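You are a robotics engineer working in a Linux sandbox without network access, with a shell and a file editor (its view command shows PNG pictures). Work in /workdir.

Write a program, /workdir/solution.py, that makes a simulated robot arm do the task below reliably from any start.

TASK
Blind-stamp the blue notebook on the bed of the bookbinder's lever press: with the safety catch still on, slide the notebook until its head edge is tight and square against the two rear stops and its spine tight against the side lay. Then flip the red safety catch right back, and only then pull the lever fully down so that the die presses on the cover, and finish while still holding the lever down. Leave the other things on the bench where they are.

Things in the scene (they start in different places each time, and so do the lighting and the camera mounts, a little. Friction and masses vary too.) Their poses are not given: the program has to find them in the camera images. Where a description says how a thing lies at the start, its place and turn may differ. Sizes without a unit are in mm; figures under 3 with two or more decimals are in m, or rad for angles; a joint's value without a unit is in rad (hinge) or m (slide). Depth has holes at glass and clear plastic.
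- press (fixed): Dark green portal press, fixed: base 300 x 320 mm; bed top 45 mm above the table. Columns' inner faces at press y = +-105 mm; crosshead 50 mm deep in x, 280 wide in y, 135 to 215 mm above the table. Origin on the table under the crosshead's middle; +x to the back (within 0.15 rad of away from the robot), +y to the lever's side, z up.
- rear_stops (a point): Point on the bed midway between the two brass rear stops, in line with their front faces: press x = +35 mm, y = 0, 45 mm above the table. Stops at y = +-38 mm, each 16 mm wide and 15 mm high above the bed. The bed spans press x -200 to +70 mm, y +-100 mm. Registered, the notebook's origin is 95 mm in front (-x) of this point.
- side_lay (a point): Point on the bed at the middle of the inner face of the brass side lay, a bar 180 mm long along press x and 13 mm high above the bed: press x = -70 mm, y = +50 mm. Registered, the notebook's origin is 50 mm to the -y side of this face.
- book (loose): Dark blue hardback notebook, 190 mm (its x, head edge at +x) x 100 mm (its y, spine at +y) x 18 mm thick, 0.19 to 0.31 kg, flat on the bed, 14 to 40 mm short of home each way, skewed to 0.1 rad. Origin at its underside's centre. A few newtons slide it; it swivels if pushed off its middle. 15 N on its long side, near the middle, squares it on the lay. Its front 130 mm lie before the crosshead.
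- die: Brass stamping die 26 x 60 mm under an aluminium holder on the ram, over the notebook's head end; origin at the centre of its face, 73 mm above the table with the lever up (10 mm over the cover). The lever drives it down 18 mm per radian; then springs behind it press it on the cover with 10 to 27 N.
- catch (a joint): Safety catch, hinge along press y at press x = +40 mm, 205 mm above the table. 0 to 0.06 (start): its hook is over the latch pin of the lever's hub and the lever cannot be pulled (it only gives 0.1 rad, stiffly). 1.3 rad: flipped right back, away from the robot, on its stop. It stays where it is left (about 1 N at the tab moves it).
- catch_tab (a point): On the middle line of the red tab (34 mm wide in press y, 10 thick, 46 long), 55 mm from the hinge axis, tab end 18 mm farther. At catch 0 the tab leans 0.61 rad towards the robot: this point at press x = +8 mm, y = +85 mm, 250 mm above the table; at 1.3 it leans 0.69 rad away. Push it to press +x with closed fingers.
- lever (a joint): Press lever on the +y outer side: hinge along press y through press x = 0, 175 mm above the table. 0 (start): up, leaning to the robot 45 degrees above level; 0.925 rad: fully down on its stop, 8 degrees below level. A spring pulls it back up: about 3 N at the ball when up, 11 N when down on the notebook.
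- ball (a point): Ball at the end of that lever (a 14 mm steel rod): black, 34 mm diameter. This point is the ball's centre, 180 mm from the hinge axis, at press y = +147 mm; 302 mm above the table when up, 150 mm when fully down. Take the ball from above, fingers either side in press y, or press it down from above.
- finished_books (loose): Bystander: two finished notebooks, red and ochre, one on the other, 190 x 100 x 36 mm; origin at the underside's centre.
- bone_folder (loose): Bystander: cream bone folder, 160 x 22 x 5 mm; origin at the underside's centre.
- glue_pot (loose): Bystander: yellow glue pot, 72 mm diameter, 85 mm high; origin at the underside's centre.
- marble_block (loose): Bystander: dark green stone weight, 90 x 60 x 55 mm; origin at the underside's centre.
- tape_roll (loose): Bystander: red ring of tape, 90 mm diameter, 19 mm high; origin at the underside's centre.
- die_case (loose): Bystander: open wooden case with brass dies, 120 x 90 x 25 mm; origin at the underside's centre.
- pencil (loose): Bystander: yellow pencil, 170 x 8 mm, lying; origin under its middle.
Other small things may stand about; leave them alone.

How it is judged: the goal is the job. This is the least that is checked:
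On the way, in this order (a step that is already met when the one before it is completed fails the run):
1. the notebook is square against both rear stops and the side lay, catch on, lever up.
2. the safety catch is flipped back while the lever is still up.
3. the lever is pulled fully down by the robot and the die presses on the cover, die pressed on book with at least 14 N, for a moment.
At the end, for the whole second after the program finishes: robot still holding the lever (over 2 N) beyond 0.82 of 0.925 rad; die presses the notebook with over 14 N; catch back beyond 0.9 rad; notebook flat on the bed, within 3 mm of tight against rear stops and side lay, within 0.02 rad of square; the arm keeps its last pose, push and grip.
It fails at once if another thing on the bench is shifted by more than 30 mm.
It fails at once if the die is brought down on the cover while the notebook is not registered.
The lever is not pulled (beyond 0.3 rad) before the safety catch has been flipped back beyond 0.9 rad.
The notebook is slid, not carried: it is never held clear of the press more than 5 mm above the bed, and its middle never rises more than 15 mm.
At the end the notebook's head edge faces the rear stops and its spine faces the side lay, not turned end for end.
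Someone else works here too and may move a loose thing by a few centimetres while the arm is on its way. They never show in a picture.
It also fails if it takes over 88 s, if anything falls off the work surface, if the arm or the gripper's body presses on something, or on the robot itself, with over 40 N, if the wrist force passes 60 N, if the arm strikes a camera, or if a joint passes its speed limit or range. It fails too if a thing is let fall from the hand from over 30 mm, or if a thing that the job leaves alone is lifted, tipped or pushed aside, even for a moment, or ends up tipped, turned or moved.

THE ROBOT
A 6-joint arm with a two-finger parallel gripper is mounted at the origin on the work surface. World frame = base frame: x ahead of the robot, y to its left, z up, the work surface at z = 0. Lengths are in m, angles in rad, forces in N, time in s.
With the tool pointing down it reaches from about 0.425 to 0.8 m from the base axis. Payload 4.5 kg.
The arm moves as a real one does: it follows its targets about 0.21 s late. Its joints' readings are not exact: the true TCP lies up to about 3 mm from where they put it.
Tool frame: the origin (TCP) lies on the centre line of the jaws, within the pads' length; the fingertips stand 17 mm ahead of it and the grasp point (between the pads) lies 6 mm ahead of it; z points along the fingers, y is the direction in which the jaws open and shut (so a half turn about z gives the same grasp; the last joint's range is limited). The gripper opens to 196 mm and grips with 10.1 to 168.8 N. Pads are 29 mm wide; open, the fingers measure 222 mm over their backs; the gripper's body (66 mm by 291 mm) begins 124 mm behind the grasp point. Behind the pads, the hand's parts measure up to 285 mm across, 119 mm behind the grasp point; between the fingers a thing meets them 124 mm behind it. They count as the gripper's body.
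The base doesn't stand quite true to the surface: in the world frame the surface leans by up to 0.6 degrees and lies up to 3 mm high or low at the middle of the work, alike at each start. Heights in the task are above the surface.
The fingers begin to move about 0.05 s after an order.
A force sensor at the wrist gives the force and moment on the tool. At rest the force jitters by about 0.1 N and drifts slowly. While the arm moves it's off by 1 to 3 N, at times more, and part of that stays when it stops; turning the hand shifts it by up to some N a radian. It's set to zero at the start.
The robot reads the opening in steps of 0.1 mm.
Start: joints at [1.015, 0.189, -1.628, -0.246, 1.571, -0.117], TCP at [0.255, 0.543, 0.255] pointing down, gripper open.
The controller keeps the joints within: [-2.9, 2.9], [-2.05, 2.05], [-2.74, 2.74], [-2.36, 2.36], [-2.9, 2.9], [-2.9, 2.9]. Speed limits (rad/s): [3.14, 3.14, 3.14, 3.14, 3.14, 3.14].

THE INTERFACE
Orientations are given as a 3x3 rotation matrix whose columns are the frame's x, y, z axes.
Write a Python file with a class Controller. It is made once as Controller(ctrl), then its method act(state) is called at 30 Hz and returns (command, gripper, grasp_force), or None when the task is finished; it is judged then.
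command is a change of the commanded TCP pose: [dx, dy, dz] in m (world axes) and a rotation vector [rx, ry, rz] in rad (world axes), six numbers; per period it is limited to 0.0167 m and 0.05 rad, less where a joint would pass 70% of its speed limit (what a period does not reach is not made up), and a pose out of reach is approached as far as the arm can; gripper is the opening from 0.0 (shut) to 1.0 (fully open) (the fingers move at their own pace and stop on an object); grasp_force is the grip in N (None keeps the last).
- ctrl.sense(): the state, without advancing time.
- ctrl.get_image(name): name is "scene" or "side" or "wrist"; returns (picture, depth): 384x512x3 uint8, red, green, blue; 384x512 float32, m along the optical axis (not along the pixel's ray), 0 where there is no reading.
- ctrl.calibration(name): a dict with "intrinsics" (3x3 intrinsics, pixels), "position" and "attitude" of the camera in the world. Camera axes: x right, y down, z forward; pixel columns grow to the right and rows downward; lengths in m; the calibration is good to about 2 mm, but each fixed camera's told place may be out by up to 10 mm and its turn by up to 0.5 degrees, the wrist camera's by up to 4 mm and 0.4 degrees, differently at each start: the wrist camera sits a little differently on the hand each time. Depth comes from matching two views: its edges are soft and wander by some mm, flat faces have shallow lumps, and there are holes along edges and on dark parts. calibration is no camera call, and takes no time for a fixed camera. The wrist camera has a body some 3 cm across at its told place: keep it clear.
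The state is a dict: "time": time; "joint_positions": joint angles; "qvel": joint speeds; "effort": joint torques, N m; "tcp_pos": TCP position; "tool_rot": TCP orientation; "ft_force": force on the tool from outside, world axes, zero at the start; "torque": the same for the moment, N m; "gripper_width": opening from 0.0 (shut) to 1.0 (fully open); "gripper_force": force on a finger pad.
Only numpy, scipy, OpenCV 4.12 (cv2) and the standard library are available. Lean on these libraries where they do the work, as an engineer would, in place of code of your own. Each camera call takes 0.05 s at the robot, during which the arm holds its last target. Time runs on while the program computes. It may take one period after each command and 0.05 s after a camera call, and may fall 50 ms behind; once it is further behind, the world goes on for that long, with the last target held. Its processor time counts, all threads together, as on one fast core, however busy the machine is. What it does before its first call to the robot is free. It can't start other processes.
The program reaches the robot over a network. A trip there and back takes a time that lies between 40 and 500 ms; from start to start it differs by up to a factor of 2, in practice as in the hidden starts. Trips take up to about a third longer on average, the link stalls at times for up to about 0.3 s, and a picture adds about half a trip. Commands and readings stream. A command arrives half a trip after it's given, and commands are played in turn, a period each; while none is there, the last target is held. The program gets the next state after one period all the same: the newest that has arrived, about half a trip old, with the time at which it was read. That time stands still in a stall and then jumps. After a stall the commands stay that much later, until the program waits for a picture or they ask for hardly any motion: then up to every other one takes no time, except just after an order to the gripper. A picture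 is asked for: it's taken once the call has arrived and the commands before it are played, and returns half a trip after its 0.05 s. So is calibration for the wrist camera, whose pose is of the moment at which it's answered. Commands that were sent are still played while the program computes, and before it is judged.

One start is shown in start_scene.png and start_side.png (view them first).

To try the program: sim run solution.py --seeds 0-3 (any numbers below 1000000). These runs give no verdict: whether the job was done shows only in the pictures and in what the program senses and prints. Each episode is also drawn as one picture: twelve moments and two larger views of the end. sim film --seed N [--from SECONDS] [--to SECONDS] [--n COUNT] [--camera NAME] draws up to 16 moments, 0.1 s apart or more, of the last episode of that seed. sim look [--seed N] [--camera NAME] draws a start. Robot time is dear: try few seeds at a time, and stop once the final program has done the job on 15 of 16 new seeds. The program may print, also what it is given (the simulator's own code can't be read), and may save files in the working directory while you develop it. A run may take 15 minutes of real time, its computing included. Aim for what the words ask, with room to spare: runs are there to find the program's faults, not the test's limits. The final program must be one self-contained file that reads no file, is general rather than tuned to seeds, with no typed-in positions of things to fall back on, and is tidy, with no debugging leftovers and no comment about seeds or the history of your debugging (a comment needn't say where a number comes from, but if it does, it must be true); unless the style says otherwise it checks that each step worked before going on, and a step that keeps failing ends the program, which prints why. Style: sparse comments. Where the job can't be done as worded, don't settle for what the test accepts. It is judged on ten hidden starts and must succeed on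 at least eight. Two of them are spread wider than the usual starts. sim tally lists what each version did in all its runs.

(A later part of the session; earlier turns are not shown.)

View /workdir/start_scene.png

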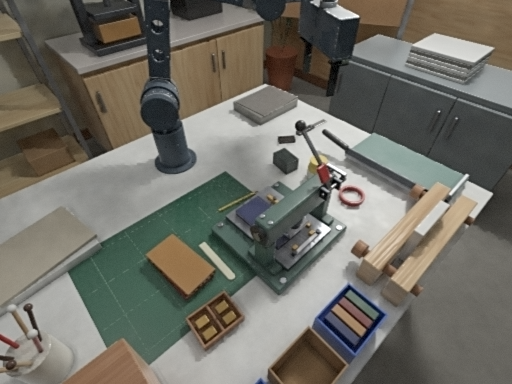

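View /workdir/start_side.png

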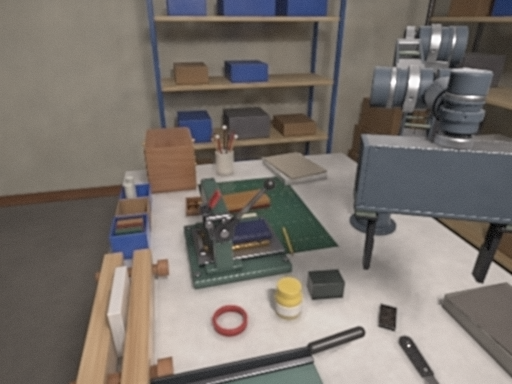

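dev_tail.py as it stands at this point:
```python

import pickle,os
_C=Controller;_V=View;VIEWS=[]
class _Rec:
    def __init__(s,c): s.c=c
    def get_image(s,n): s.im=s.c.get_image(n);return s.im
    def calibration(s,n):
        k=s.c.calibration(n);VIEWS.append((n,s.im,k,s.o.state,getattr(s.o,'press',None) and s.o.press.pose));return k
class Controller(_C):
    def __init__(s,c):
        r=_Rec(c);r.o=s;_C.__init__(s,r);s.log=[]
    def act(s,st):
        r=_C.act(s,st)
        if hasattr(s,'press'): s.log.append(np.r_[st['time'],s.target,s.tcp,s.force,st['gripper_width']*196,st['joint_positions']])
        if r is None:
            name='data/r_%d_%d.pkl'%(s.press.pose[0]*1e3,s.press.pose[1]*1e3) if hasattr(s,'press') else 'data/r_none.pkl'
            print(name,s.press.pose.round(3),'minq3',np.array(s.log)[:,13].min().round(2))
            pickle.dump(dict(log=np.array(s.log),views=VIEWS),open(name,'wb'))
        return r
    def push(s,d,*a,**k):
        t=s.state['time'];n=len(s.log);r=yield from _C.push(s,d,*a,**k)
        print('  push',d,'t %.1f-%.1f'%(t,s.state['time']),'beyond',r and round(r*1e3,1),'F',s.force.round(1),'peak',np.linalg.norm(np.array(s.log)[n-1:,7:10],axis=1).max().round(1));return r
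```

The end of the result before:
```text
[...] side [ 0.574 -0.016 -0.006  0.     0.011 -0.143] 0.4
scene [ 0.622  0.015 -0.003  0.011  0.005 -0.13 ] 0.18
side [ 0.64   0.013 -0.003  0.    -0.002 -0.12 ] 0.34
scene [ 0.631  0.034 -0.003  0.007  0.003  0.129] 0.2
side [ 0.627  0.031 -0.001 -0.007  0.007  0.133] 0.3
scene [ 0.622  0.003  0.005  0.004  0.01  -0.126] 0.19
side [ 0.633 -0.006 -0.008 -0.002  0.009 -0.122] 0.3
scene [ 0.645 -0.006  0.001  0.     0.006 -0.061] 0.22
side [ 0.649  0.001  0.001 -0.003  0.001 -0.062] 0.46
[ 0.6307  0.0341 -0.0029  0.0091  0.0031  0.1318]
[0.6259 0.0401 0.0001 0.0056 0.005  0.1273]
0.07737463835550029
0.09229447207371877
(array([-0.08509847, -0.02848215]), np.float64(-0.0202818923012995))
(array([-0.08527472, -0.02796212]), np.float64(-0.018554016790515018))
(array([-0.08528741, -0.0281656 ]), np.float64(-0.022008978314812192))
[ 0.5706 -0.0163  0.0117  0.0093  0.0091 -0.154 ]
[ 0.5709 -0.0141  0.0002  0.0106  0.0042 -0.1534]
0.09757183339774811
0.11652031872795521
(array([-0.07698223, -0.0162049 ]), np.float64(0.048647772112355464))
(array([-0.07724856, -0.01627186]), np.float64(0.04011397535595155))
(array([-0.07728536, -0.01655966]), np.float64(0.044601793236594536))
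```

```bash
cd /workdir; cat solution.py dev_tail.py > dev.py; sim run dev.py --seeds 0
```

```text
seed 0: stopped at 49.89 s: the force at the wrist passed 60 N (49.89 s, 0.47 s of it while the program computed)
  peaks (forces smoothed over 0.04 s; joint_speed as a share of its limit): {'wrist_N': 60.38, 'joint_speed': 0.42}
  printed:
      push [-0. -0. -1.] t 8.2-11.3 beyond 2.2 F [-2.9  1.1 -7.2] peak 18.7
    Notebook: 17.2 mm from the stops, 15.9 mm from the lay, skew 0.044 rad
      push [0. 1. 0.] t 14.1-16.4 beyond -4.3 F [-2.5 11.5  0.7] peak 11.7
      push [1. 0. 0.] t 20.2-23.7 beyond 1.4 F [ 14.5   1.1 -13.7] peak 32.0
    Notebook: 0.3 mm from the stops, -0.4 mm from the lay, skew 0.003 rad
      push [1. 0. 0.] t 28.9-33.8 beyond 1.7 F [ 7.   0.6 -5.8] peak 23.4
    Catch: 1.20 rad
    Notebook: 0.4 mm from the stops, -0.3 mm from the lay, skew -0.002 rad
seed 0 drawn, picture: /workdir/pics/film_9_0.png
1 run
```

```bash
cd /workdir; ls data; sim film --seed 0 --from 41 --to 50 --n 12 --camera side
```

View /workdir/pics/film_9_0.png

```text
e0.pkl
e1.pkl
s0.pkl
s1.pkl
s2.pkl
s3.pkl
s4.pkl
s5.pkl
picture: /workdir/pics/part_0_0.png
```

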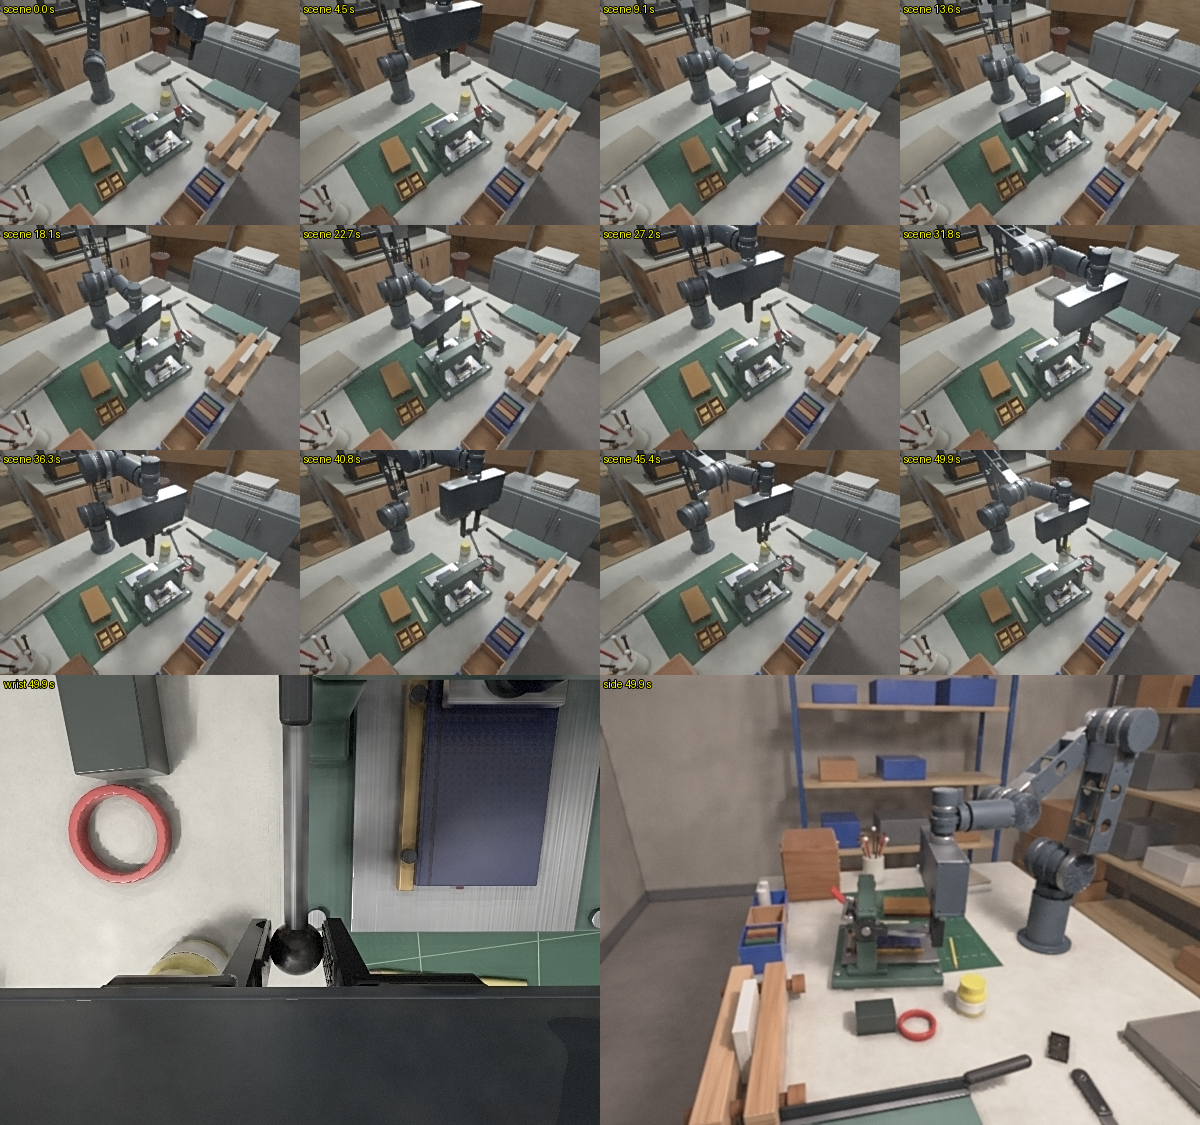

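```bash
cd /workdir; python3 - <<'E'
s=open('dev_tail.py').read()
s=s.replace("        if r is None:","""        if hasattr(s,'press') and st['time']>7:
            if not hasattr(s,'f'): s.f=open('data/l_%d_%d.txt'%(s.press.pose[0]*1e3,s.press.pose[1]*1e3),'w')
            s.f.write(' '.join('%.5f'%v for v in s.log[-1])+'\\n');s.f.flush()
        if r is None:""")
open('dev_tail.py','w').write(s)
E
cat solution.py dev_tail.py > dev.py; sim run dev.py --seeds 0
cat > tr.py <<'E'
import numpy as np,sys
L=np.loadtxt(sys.argv[1]);st=int(sys.argv[2])
for a,b in zip(sys.argv[3::2],sys.argv[4::2]):
    for r in L[(L[:,0]>float(a))&(L[:,0]<float(b))][::st]: print('%.2f tgt %.2f %.2f %.2f lead %.2f %.2f %.2f F %.1f %.1f %.1f w %.1f'%(r[0],*r[1:4]*1e3,*(r[1:4]-r[4:7])*1e3,*r[7:11]))
    print()
E
python3 tr.py data/l_*.txt 3 8 11.5 14.8 16.6 21 24 30.5 34 42.5 51
```

```text
seed 0: stopped at 49.89 s: the force at the wrist passed 60 N (49.89 s, 0.47 s of it while the program computed)
  peaks (forces smoothed over 0.04 s; joint_speed as a share of its limit): {'wrist_N': 60.38, 'joint_speed': 0.42}
  printed:
      push [-0. -0. -1.] t 8.2-11.3 beyond 2.2 F [-2.9  1.1 -7.2] peak 18.7
    Notebook: 17.2 mm from the stops, 15.9 mm from the lay, skew 0.044 rad
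      push [0. 1. 0.] t 14.1-16.4 beyond -4.3 F [-2.5 11.5  0.7] peak 11.7
      push [1. 0. 0.] t 20.2-23.7 beyond 1.4 F [ 14.5   1.1 -13.7] peak 32.0
    Notebook: 0.3 mm from the stops, -0.4 mm from the lay, skew 0.003 rad
      push [1. 0. 0.] t 28.9-33.8 beyond 1.7 F [ 7.   0.6 -5.8] peak 23.4
    Catch: 1.20 rad
    Notebook: 0.4 mm from the stops, -0.3 mm from the lay, skew -0.002 rad
seed 0 drawn, picture: /workdir/pics/film_10_0.png
1 run
8.03 tgt -122.25 -15.88 92.00 lead -0.12 -0.06 -1.94 F -0.0 -0.0 0.1 w 0.4
8.12 tgt -122.25 -15.88 92.00 lead -0.26 -0.18 -1.44 F -0.0 -0.3 -0.1 w 0.4
8.23 tgt -122.25 -15.88 91.17 lead -0.29 -0.29 -1.96 F 0.0 0.0 0.0 w 0.4
8.33 tgt -122.25 -15.88 88.67 lead -0.26 -0.35 -4.31 F -0.0 0.3 0.1 w 0.4
8.43 tgt -122.25 -15.88 86.17 lead -0.27 -0.37 -6.59 F 0.2 0.3 -0.3 w 0.4
8.53 tgt -122.25 -15.88 84.93 lead -0.28 -0.38 -6.60 F 0.0 -0.2 0.0 w 0.4
8.62 tgt -122.25 -15.88 84.33 lead -0.22 -0.39 -5.34 F -0.0 0.5 0.3 w 0.4
8.73 tgt -122.25 -15.88 83.73 lead -0.11 -0.39 -3.70 F -0.2 -0.0 0.2 w 0.4
8.83 tgt -122.25 -15.88 83.13 lead -0.10 -0.39 -3.02 F 0.1 0.1 0.4 w 0.4
8.93 tgt -122.25 -15.88 82.53 lead -0.15 -0.38 -2.86 F 0.1 0.2 0.0 w 0.4
9.03 tgt -122.25 -15.88 81.93 lead -0.17 -0.38 -2.78 F 0.2 0.4 -0.0 w 0.4
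9.12 tgt -122.25 -15.88 81.33 lead -0.18 -0.38 -2.75 F 0.2 0.3 -0.1 w 0.4
9.23 tgt -122.25 -15.88 80.73 lead -0.18 -0.38 -2.68 F 0.2 0.3 0.1 w 0.4
9.33 tgt -122.25 -15.88 80.13 lead -0.17 -0.38 -2.67 F 0.0 0.3 0.0 w 0.4
9.43 tgt -122.25 -15.88 79.53 lead -0.17 -0.38 -2.67 F 0.1 0.4 -0.0 w 0.4
9.53 tgt -122.25 -15.88 79.13 lead -0.17 -0.38 -2.46 F -0.1 0.5 0.2 w 0.4
9.62 tgt -122.25 -15.88 78.53 lead -0.16 -0.38 -2.58 F -0.1 0.5 0.1 w 0.4
9.72 tgt -122.25 -15.88 77.93 lead -0.16 -0.38 -2.67 F 0.2 0.7 0.2 w 0.4
9.82 tgt -122.25 -15.88 77.33 lead -0.18 -0.38 -2.77 F -0.1 0.7 0.0 w 0.4
9.93 tgt -122.25 -15.88 76.73 lead -0.17 -0.38 -2.75 F 0.2 0.7 -0.1 w 0.4
10.03 tgt -122.25 -15.88 76.13 lead -0.17 -0.38 -2.75 F 0.1 0.6 0.1 w 0.4
10.12 tgt -122.25 -15.88 75.53 lead -0.16 -0.38 -2.81 F 0.0 0.5 -0.0 w 0.4
10.23 tgt -122.25 -15.88 75.13 lead -0.27 -0.37 -2.67 F 3.1 0.7 -6.2 w 0.4
10.33 tgt -122.25 -15.88 75.18 lead -0.86 -0.37 -2.60 F 3.9 0.9 -10.6 w 0.4
10.43 tgt -122.25 -15.88 75.34 lead -1.44 -0.35 -2.43 F 5.3 0.8 -15.4 w 0.4
10.53 tgt -122.25 -15.88 75.54 lead -1.75 -0.35 -2.23 F 6.0 0.8 -17.1 w 0.4
10.63 tgt -122.25 -15.88 75.75 lead -1.84 -0.35 -2.02 F 6.0 0.8 -17.2 w 0.4
10.73 tgt -122.25 -15.88 75.96 lead -1.84 -0.35 -1.81 F 6.0 0.8 -17.0 w 0.4
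10.83 tgt -122.25 -15.88 76.17 lead -1.84 -0.35 -1.60 F 6.0 0.8 -17.2 w 0.4
10.93 tgt -122.25 -15.88 76.38 lead -1.84 -0.35 -1.39 F 4.5 0.8 -17.8 w 0.4
11.03 tgt -122.25 -15.88 76.56 lead -1.82 -0.35 -1.23 F -0.6 0.9 -12.7 w 0.4
11.12 tgt -122.25 -15.88 76.62 lead -1.75 -0.35 -1.18 F -3.1 0.9 -8.8 w 0.4
11.23 tgt -122.25 -15.88 76.66 lead -1.55 -0.36 -1.14 F -3.1 0.8 -7.8 w 0.4
11.33 tgt -122.25 -15.88 76.68 lead -1.40 -0.37 -1.12 F -2.9 1.1 -7.2 w 0.4
11.43 tgt -122.25 -15.88 77.10 lead -1.31 -0.37 -0.70 F -2.8 0.9 -6.9 w 0.4

14.83 tgt -78.00 -68.63 65.80 lead -0.08 7.61 -0.53 F 0.2 1.3 -0.5 w 0.4
14.93 tgt -78.00 -66.13 65.80 lead -0.08 7.63 -0.49 F -0.0 1.4 -0.8 w 0.4
15.03 tgt -78.00 -64.26 65.80 lead -0.07 7.00 -0.45 F 0.1 1.5 -1.1 w 0.4
15.13 tgt -78.00 -63.66 65.80 lead -0.04 5.10 -0.41 F 0.5 1.3 -0.9 w 0.4
15.22 tgt -78.00 -63.06 65.80 lead 0.00 3.49 -0.45 F 0.0 0.7 -0.2 w 0.4
15.32 tgt -78.00 -62.46 65.80 lead 0.02 2.39 -0.50 F 0.1 0.8 0.7 w 0.4
15.43 tgt -78.00 -61.86 65.80 lead -0.01 1.83 -0.58 F 0.2 1.1 0.7 w 0.4
15.53 tgt -78.00 -61.53 65.80 lead 0.00 1.72 -0.62 F 0.3 4.6 1.3 w 0.4
15.63 tgt -78.00 -61.37 65.80 lead 0.03 1.83 -0.69 F -1.0 7.2 1.1 w 0.4
15.72 tgt -78.00 -61.24 65.80 lead 0.05 1.93 -0.73 F -2.0 8.5 0.9 w 0.4
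15.82 tgt -78.00 -61.13 65.80 lead 0.06 2.02 -0.77 F -2.4 9.5 1.0 w 0.4
15.93 tgt -78.00 -61.03 65.80 lead 0.06 2.10 -0.79 F -2.4 10.0 0.8 w 0.4
16.03 tgt -78.00 -60.95 65.80 lead 0.06 2.17 -0.80 F -2.4 10.5 0.8 w 0.4
16.12 tgt -78.00 -60.87 65.80 lead 0.06 2.25 -0.81 F -2.5 10.8 0.9 w 0.4
16.23 tgt -78.00 -60.79 65.80 lead 0.06 2.32 -0.82 F -2.5 11.1 0.9 w 0.4
16.33 tgt -78.00 -60.72 65.80 lead 0.07 2.39 -0.83 F -2.4 11.4 0.7 w 0.4
16.40 tgt -78.00 -60.76 65.80 lead 0.07 2.34 -0.83 F -2.4 11.6 0.8 w 0.4
16.53 tgt -78.01 -61.56 65.88 lead 0.06 1.54 -0.76 F -2.4 11.9 0.7 w 0.4

21.02 tgt -177.75 -6.00 65.80 lead 7.97 -0.37 -0.72 F 0.1 -0.0 0.1 w 0.4
21.13 tgt -175.88 -6.00 65.80 lead 7.17 -0.33 -0.69 F 0.9 -0.0 -0.2 w 0.4
21.23 tgt -175.28 -6.00 65.80 lead 5.20 -0.27 -0.73 F 0.5 0.2 -0.1 w 0.4
21.33 tgt -174.68 -6.00 65.80 lead 3.33 -0.22 -0.80 F 0.4 -0.0 0.3 w 0.4
21.43 tgt -174.08 -6.00 65.80 lead 2.28 -0.22 -0.84 F 0.6 -0.0 0.6 w 0.4
21.52 tgt -173.48 -6.00 65.80 lead 1.90 -0.21 -0.86 F 0.8 -0.2 0.8 w 0.4
21.63 tgt -172.88 -6.00 65.80 lead 1.65 -0.20 -0.88 F 0.5 0.1 1.0 w 0.4
21.73 tgt -172.28 -6.00 65.80 lead 1.64 -0.18 -0.85 F 0.6 -0.0 0.7 w 0.4
21.82 tgt -171.68 -6.00 65.80 lead 1.74 -0.19 -0.84 F 0.5 -0.1 0.5 w 0.4
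21.93 tgt -171.08 -6.00 65.80 lead 1.65 -0.27 -0.83 F 0.7 0.1 -0.0 w 0.4
22.02 tgt -170.48 -6.00 65.80 lead 1.72 -0.32 -0.82 F 0.8 0.1 0.2 w 0.4
22.13 tgt -169.88 -6.00 65.80 lead 1.68 -0.35 -0.81 F 0.8 0.2 0.1 w 0.4
22.15 tgt -169.68 -6.00 65.80 lead 1.78 -0.36 -0.81 F 0.9 0.1 0.3 w 0.4
22.15 tgt -169.68 -6.00 65.80 lead 1.78 -0.36 -0.81 F 0.9 0.1 0.3 w 0.4
22.43 tgt -169.08 -6.00 65.80 lead 1.06 -0.39 -0.78 F 1.3 -0.1 -0.4 w 0.4
22.53 tgt -168.48 -6.00 65.80 lead 1.55 -0.39 -0.70 F 2.7 0.1 -1.4 w 0.4
22.62 tgt -168.18 -6.00 65.80 lead 1.74 -0.40 -0.64 F 4.5 0.3 -2.9 w 0.4
22.73 tgt -168.10 -6.00 65.80 lead 1.63 -0.41 -0.52 F 8.9 0.2 -6.8 w 0.4
22.83 tgt -168.11 -6.00 65.80 lead 1.41 -0.42 -0.37 F 14.7 0.4 -13.0 w 0.4
22.93 tgt -168.23 -6.00 65.80 lead 1.13 -0.44 -0.27 F 19.8 0.8 -18.5 w 0.4
23.03 tgt -168.42 -6.00 65.80 lead 0.84 -0.45 -0.21 F 22.9 1.3 -21.7 w 0.4
23.13 tgt -168.63 -6.00 65.80 lead 0.62 -0.45 -0.20 F 23.1 1.3 -22.1 w 0.4
23.23 tgt -168.84 -6.00 65.80 lead 0.41 -0.45 -0.20 F 23.1 1.4 -22.1 w 0.4
23.33 tgt -169.05 -6.00 65.80 lead 0.19 -0.45 -0.20 F 23.2 1.3 -22.0 w 0.4
23.43 tgt -169.25 -6.00 65.80 lead 0.00 -0.45 -0.20 F 23.0 1.3 -22.0 w 0.4
23.52 tgt -169.45 -6.00 65.80 lead -0.19 -0.45 -0.19 F 20.6 1.1 -18.4 w 0.4
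23.63 tgt -169.56 -6.00 65.80 lead -0.18 -0.45 -0.11 F 17.7 1.3 -17.2 w 0.4
23.73 tgt -169.59 -6.00 65.80 lead -0.10 -0.46 -0.06 F 13.8 1.1 -12.8 w 0.4
23.81 tgt -169.90 -5.98 65.80 lead -0.36 -0.44 -0.09 F 12.1 1.1 -11.3 w 0.4
23.93 tgt -171.48 -5.85 65.82 lead -1.87 -0.31 -0.10 F 10.2 1.0 -9.6 w 0.4

30.51 tgt 28.02 85.00 257.80 lead 10.89 -0.45 -0.69 F 0.8 0.1 -0.8 w 0.4
30.62 tgt 32.52 85.00 257.80 lead 13.47 -0.47 -0.78 F 1.5 0.3 -1.1 w 0.4
30.71 tgt 37.02 85.00 257.80 lead 15.20 -0.50 -0.84 F 2.5 0.0 -2.3 w 0.4
30.82 tgt 41.52 85.00 257.80 lead 15.43 -0.52 -0.96 F 2.0 0.2 -2.5 w 0.4
30.92 tgt 46.02 85.00 257.80 lead 15.71 -0.53 -0.81 F 1.8 -0.1 -1.1 w 0.4
31.02 tgt 46.62 85.00 257.80 lead 12.15 -0.51 -0.35 F 2.1 -0.5 0.9 w 0.4
31.10 tgt 47.22 85.00 257.80 lead 9.07 -0.43 -0.21 F 2.0 0.0 0.4 w 0.4
31.22 tgt 47.82 85.00 257.80 lead 4.75 -0.32 -0.54 F 0.7 0.0 0.2 w 0.4
31.32 tgt 48.42 85.00 257.80 lead 3.02 -0.30 -0.70 F 0.7 0.0 0.3 w 0.4
31.40 tgt 49.02 85.00 257.80 lead 2.52 -0.32 -0.77 F 1.1 0.1 0.1 w 0.4
31.52 tgt 49.62 85.00 257.80 lead 2.11 -0.34 -0.82 F 1.2 0.1 -0.0 w 0.4
31.62 tgt 50.22 85.00 257.80 lead 2.02 -0.35 -0.83 F 1.3 0.2 -0.0 w 0.4
31.72 tgt 50.82 85.00 257.80 lead 1.99 -0.36 -0.82 F 1.2 -0.1 0.1 w 0.4
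31.82 tgt 51.42 85.00 257.80 lead 1.98 -0.36 -0.81 F 1.0 0.0 -0.1 w 0.4
31.82 tgt 51.42 85.00 257.80 lead 1.98 -0.36 -0.81 F 1.0 0.0 -0.1 w 0.4
32.02 tgt 51.62 85.00 257.80 lead 0.97 -0.36 -0.80 F 0.9 -0.1 -0.2 w 0.4
32.12 tgt 52.22 85.00 257.80 lead 1.15 -0.36 -0.79 F 1.0 -0.1 -0.0 w 0.4
32.21 tgt 52.82 85.00 257.80 lead 1.49 -0.36 -0.78 F 0.9 0.1 -0.1 w 0.4
32.32 tgt 53.42 85.00 257.80 lead 1.75 -0.36 -0.79 F 1.0 0.1 0.0 w 0.4
32.42 tgt 54.02 85.00 257.80 lead 1.91 -0.36 -0.77 F 2.4 -0.0 -0.4 w 0.4
32.52 tgt 54.01 85.00 257.80 lead 1.69 -0.38 -0.63 F 8.3 0.6 -3.5 w 0.4
32.61 tgt 53.90 85.00 257.80 lead 1.41 -0.41 -0.55 F 13.8 1.5 -6.7 w 0.4
32.72 tgt 53.68 85.00 257.80 lead 1.05 -0.43 -0.48 F 19.1 2.1 -9.7 w 0.4
32.82 tgt 53.41 85.00 257.80 lead 0.74 -0.43 -0.47 F 20.7 2.3 -10.5 w 0.4
32.92 tgt 53.13 85.00 257.80 lead 0.46 -0.43 -0.47 F 20.6 2.4 -10.3 w 0.4
33.01 tgt 52.86 85.00 257.80 lead 0.19 -0.43 -0.47 F 20.8 2.4 -10.3 w 0.4
33.12 tgt 52.58 85.00 257.80 lead -0.09 -0.43 -0.47 F 20.6 2.3 -10.4 w 0.4
33.22 tgt 52.33 85.00 257.80 lead -0.31 -0.43 -0.42 F 19.0 2.1 -12.5 w 0.4
33.31 tgt 52.12 85.00 257.80 lead -0.45 -0.42 -0.45 F 16.3 1.7 -10.9 w 0.4
33.42 tgt 51.97 85.00 257.80 lead -0.52 -0.41 -0.49 F 13.5 1.5 -9.4 w 0.4
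33.52 tgt 51.86 85.00 257.80 lead -0.56 -0.39 -0.51 F 11.1 1.1 -8.0 w 0.4
33.62 tgt 51.78 85.00 257.80 lead -0.58 -0.39 -0.53 F 9.1 0.8 -7.0 w 0.4
33.72 tgt 51.74 85.00 257.80 lead -0.57 -0.38 -0.55 F 7.6 0.6 -6.3 w 0.4
33.82 tgt 51.74 85.00 257.80 lead -0.53 -0.38 -0.57 F 6.5 0.5 -5.8 w 0.4
33.92 tgt 51.13 85.02 257.83 lead -1.12 -0.35 -0.54 F 6.0 0.6 -5.5 w 0.4

42.51 tgt -127.28 147.00 300.08 lead -0.14 -0.48 -0.78 F -1.2 0.1 0.7 w 33.2
42.61 tgt -127.28 147.00 300.08 lead -0.14 -0.47 -0.78 F -1.0 0.7 0.6 w 32.7
42.71 tgt -127.28 147.00 300.08 lead -0.14 -0.47 -0.78 F -1.1 0.6 0.6 w 32.7
42.80 tgt -127.28 147.00 300.08 lead -0.14 -0.47 -0.78 F -1.2 0.6 0.7 w 32.7
42.91 tgt -127.28 147.00 300.08 lead -0.14 -0.47 -0.78 F -1.1 0.5 0.8 w 32.7
43.01 tgt -127.28 147.00 300.08 lead -0.14 -0.47 -0.78 F -1.0 0.5 0.7 w 32.7
43.11 tgt -127.79 147.00 299.57 lead -0.65 -0.47 -1.29 F -1.0 0.4 0.8 w 32.7
43.20 tgt -129.05 147.00 298.28 lead -1.91 -0.47 -2.58 F -1.0 0.5 0.8 w 32.7
43.31 tgt -131.06 147.00 296.22 lead -3.84 -0.48 -4.47 F 3.7 1.9 -5.5 w 32.7
43.40 tgt -133.86 146.98 293.42 lead -6.09 -0.52 -6.64 F 8.7 3.6 -10.3 w 32.8
43.50 tgt -137.31 146.96 289.74 lead -8.44 -0.52 -9.19 F 8.6 3.5 -10.6 w 32.8
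43.61 tgt -140.87 146.93 285.68 lead -10.00 -0.52 -11.16 F 7.3 3.6 -9.4 w 32.8
43.71 tgt -144.27 146.91 281.49 lead -10.83 -0.49 -12.57 F 5.0 3.0 -7.6 w 32.8
43.81 tgt -147.52 146.91 277.17 lead -11.00 -0.44 -13.40 F 2.8 2.4 -5.9 w 32.7
43.88 tgt -149.58 146.90 274.22 lead -10.90 -0.41 -13.78 F 0.9 2.2 -4.5 w 32.7
44.00 tgt -150.58 146.90 272.72 lead -7.74 -0.32 -10.08 F -3.9 1.0 -0.4 w 32.7
44.11 tgt -153.42 146.90 268.13 lead -7.58 -0.25 -10.72 F -8.9 -0.7 3.7 w 32.7
44.21 tgt -156.11 146.90 263.44 lead -8.60 -0.23 -13.09 F -9.2 -0.7 2.7 w 32.7
44.29 tgt -158.66 146.90 258.69 lead -9.57 -0.20 -15.54 F -7.9 -0.4 1.6 w 32.7
44.41 tgt -161.12 146.90 253.88 lead -9.13 -0.16 -15.90 F -4.7 0.8 -0.1 w 32.7
44.51 tgt -163.45 146.90 249.01 lead -8.76 -0.12 -16.37 F -4.2 1.3 -1.2 w 32.7
44.59 tgt -165.64 146.90 244.07 lead -8.73 -0.08 -17.47 F -4.5 2.4 -2.0 w 32.7
44.71 tgt -167.68 146.88 239.07 lead -7.80 -0.05 -16.97 F -3.8 3.3 -1.7 w 32.8
44.79 tgt -169.58 146.86 234.02 lead -7.67 -0.03 -17.98 F -3.6 4.0 -2.0 w 32.8
44.90 tgt -171.33 146.82 228.91 lead -6.95 -0.02 -17.77 F -2.8 4.2 -3.1 w 32.8
45.01 tgt -172.93 146.78 223.75 lead -6.25 0.00 -17.52 F -2.3 5.2 -3.7 w 32.8
45.10 tgt -174.37 146.73 218.55 lead -5.88 -0.01 -18.10 F -1.4 5.5 -3.5 w 32.8
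45.21 tgt -175.66 146.68 213.30 lead -5.21 0.00 -17.87 F -1.5 5.5 -3.9 w 32.8
45.31 tgt -176.78 146.63 208.02 lead -4.78 0.00 -18.38 F -1.8 4.8 -3.5 w 32.8
45.41 tgt -177.75 146.58 202.71 lead -4.38 0.00 -19.04 F -1.8 5.4 -4.0 w 32.8
45.51 tgt -178.56 146.52 197.37 lead -3.83 -0.01 -19.23 F -1.2 5.9 -4.3 w 32.8
45.56 tgt -179.01 146.48 193.80 lead -3.66 -0.02 -20.17 F -0.3 6.3 -5.4 w 32.8
45.71 tgt -179.39 146.44 190.22 lead -2.42 0.01 -15.87 F 1.1 6.0 -6.4 w 32.8
45.81 tgt -179.80 146.38 185.23 lead -2.12 -0.01 -16.76 F 0.9 6.3 -6.7 w 32.8
45.91 tgt -180.04 146.31 180.94 lead -1.85 -0.05 -17.65 F 1.1 6.6 -6.9 w 32.8
46.01 tgt -180.16 146.24 177.27 lead -1.48 -0.09 -17.48 F 2.1 6.5 -7.2 w 32.8
46.11 tgt -180.21 146.17 174.11 lead -1.06 -0.11 -16.15 F 2.4 6.5 -7.3 w 32.8
46.21 tgt -180.21 146.11 171.41 lead -0.71 -0.12 -14.45 F 2.2 6.1 -7.4 w 32.8
46.31 tgt -180.18 146.05 169.09 lead -0.46 -0.14 -12.77 F 2.5 5.8 -7.0 w 32.8
46.41 tgt -180.13 146.01 167.10 lead -0.28 -0.14 -11.25 F 2.6 4.9 -7.2 w 32.8
46.50 tgt -180.07 145.96 165.40 lead -0.18 -0.16 -10.15 F 3.0 4.8 -7.2 w 32.8
46.60 tgt -180.01 145.93 163.93 lead -0.11 -0.16 -8.98 F 2.6 4.8 -8.0 w 32.8
46.70 tgt -179.95 145.89 162.68 lead -0.07 -0.18 -7.96 F 3.1 4.4 -7.8 w 32.8
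46.80 tgt -179.89 145.85 161.61 lead -0.06 -0.21 -7.08 F 2.8 4.7 -8.2 w 32.8
46.91 tgt -179.83 145.81 160.69 lead -0.05 -0.24 -6.21 F 2.7 4.9 -8.1 w 32.8
47.01 tgt -179.78 145.76 159.90 lead -0.06 -0.29 -5.59 F 2.5 5.5 -7.8 w 32.8
47.10 tgt -179.73 145.70 159.23 lead -0.06 -0.35 -5.15 F 2.4 5.8 -8.4 w 32.8
47.20 tgt -179.68 145.64 158.60 lead -0.07 -0.40 -4.73 F 2.1 6.3 -8.1 w 32.8
47.31 tgt -179.63 145.57 157.97 lead -0.07 -0.47 -4.40 F 1.8 6.7 -8.4 w 32.8
47.39 tgt -179.57 145.50 157.34 lead -0.05 -0.54 -4.39 F 1.9 6.8 -8.5 w 32.8
47.51 tgt -179.52 145.43 156.72 lead -0.05 -0.60 -4.22 F 1.7 7.1 -8.4 w 32.8
47.60 tgt -179.46 145.35 156.09 lead -0.03 -0.68 -4.28 F 1.6 7.0 -8.3 w 32.8
47.71 tgt -179.40 145.29 155.46 lead -0.03 -0.72 -4.24 F 2.1 6.0 -8.5 w 32.8
47.81 tgt -179.34 145.24 154.83 lead -0.02 -0.75 -4.25 F 1.9 5.4 -8.5 w 32.8
47.91 tgt -179.27 145.20 154.21 lead 0.00 -0.77 -4.26 F 2.0 4.3 -8.4 w 32.8
48.01 tgt -179.20 145.16 153.58 lead 0.02 -0.80 -4.28 F 2.1 4.2 -8.4 w 32.8
48.10 tgt -179.13 145.13 152.96 lead 0.04 -0.83 -4.34 F 2.0 4.2 -8.3 w 32.8
48.21 tgt -179.06 145.10 152.33 lead 0.04 -0.85 -4.30 F 2.2 4.3 -8.6 w 32.8
48.31 tgt -178.99 145.06 151.70 lead 0.05 -0.88 -4.31 F 2.3 4.2 -8.7 w 32.8
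48.41 tgt -178.91 145.04 151.08 lead 0.07 -0.90 -4.31 F 2.1 3.7 -8.5 w 32.8
48.51 tgt -178.83 145.01 150.45 lead 0.08 -0.92 -4.32 F 2.4 4.0 -8.8 w 32.8
48.61 tgt -178.75 144.98 149.83 lead 0.10 -0.94 -4.32 F 2.4 4.0 -8.7 w 32.8
48.71 tgt -178.67 144.95 149.20 lead 0.11 -0.97 -4.33 F 2.3 3.7 -8.8 w 32.8
48.81 tgt -178.59 144.93 148.58 lead 0.12 -0.98 -4.32 F 2.5 3.5 -8.6 w 32.8
48.91 tgt -178.50 144.91 147.96 lead 0.13 -1.00 -4.32 F 2.4 3.5 -8.7 w 32.8
49.00 tgt -178.41 144.89 147.33 lead 0.15 -1.01 -4.38 F 2.3 3.5 -8.9 w 32.8
49.09 tgt -178.32 144.87 146.71 lead 0.17 -1.03 -4.42 F 2.5 3.5 -8.9 w 32.8
49.21 tgt -178.23 144.85 146.09 lead 0.17 -1.04 -4.32 F 2.8 3.2 -9.1 w 32.8
49.31 tgt -178.13 144.83 145.46 lead 0.19 -1.05 -4.33 F 2.6 3.1 -9.2 w 32.8
49.41 tgt -178.03 144.81 144.84 lead 0.20 -1.07 -4.32 F 2.5 3.4 -8.9 w 32.8
49.50 tgt -177.93 144.79 144.22 lead 0.22 -1.08 -4.37 F 2.6 3.4 -8.9 w 32.8
49.61 tgt -177.89 144.77 143.80 lead 0.13 -1.13 -4.22 F 10.1 5.5 -18.4 w 32.8
49.71 tgt -178.11 144.66 143.98 lead -0.23 -1.29 -3.87 F 22.5 10.3 -33.0 w 32.8
49.80 tgt -178.48 144.50 144.40 lead -0.75 -1.51 -3.30 F 32.6 14.0 -45.2 w 32.8
```

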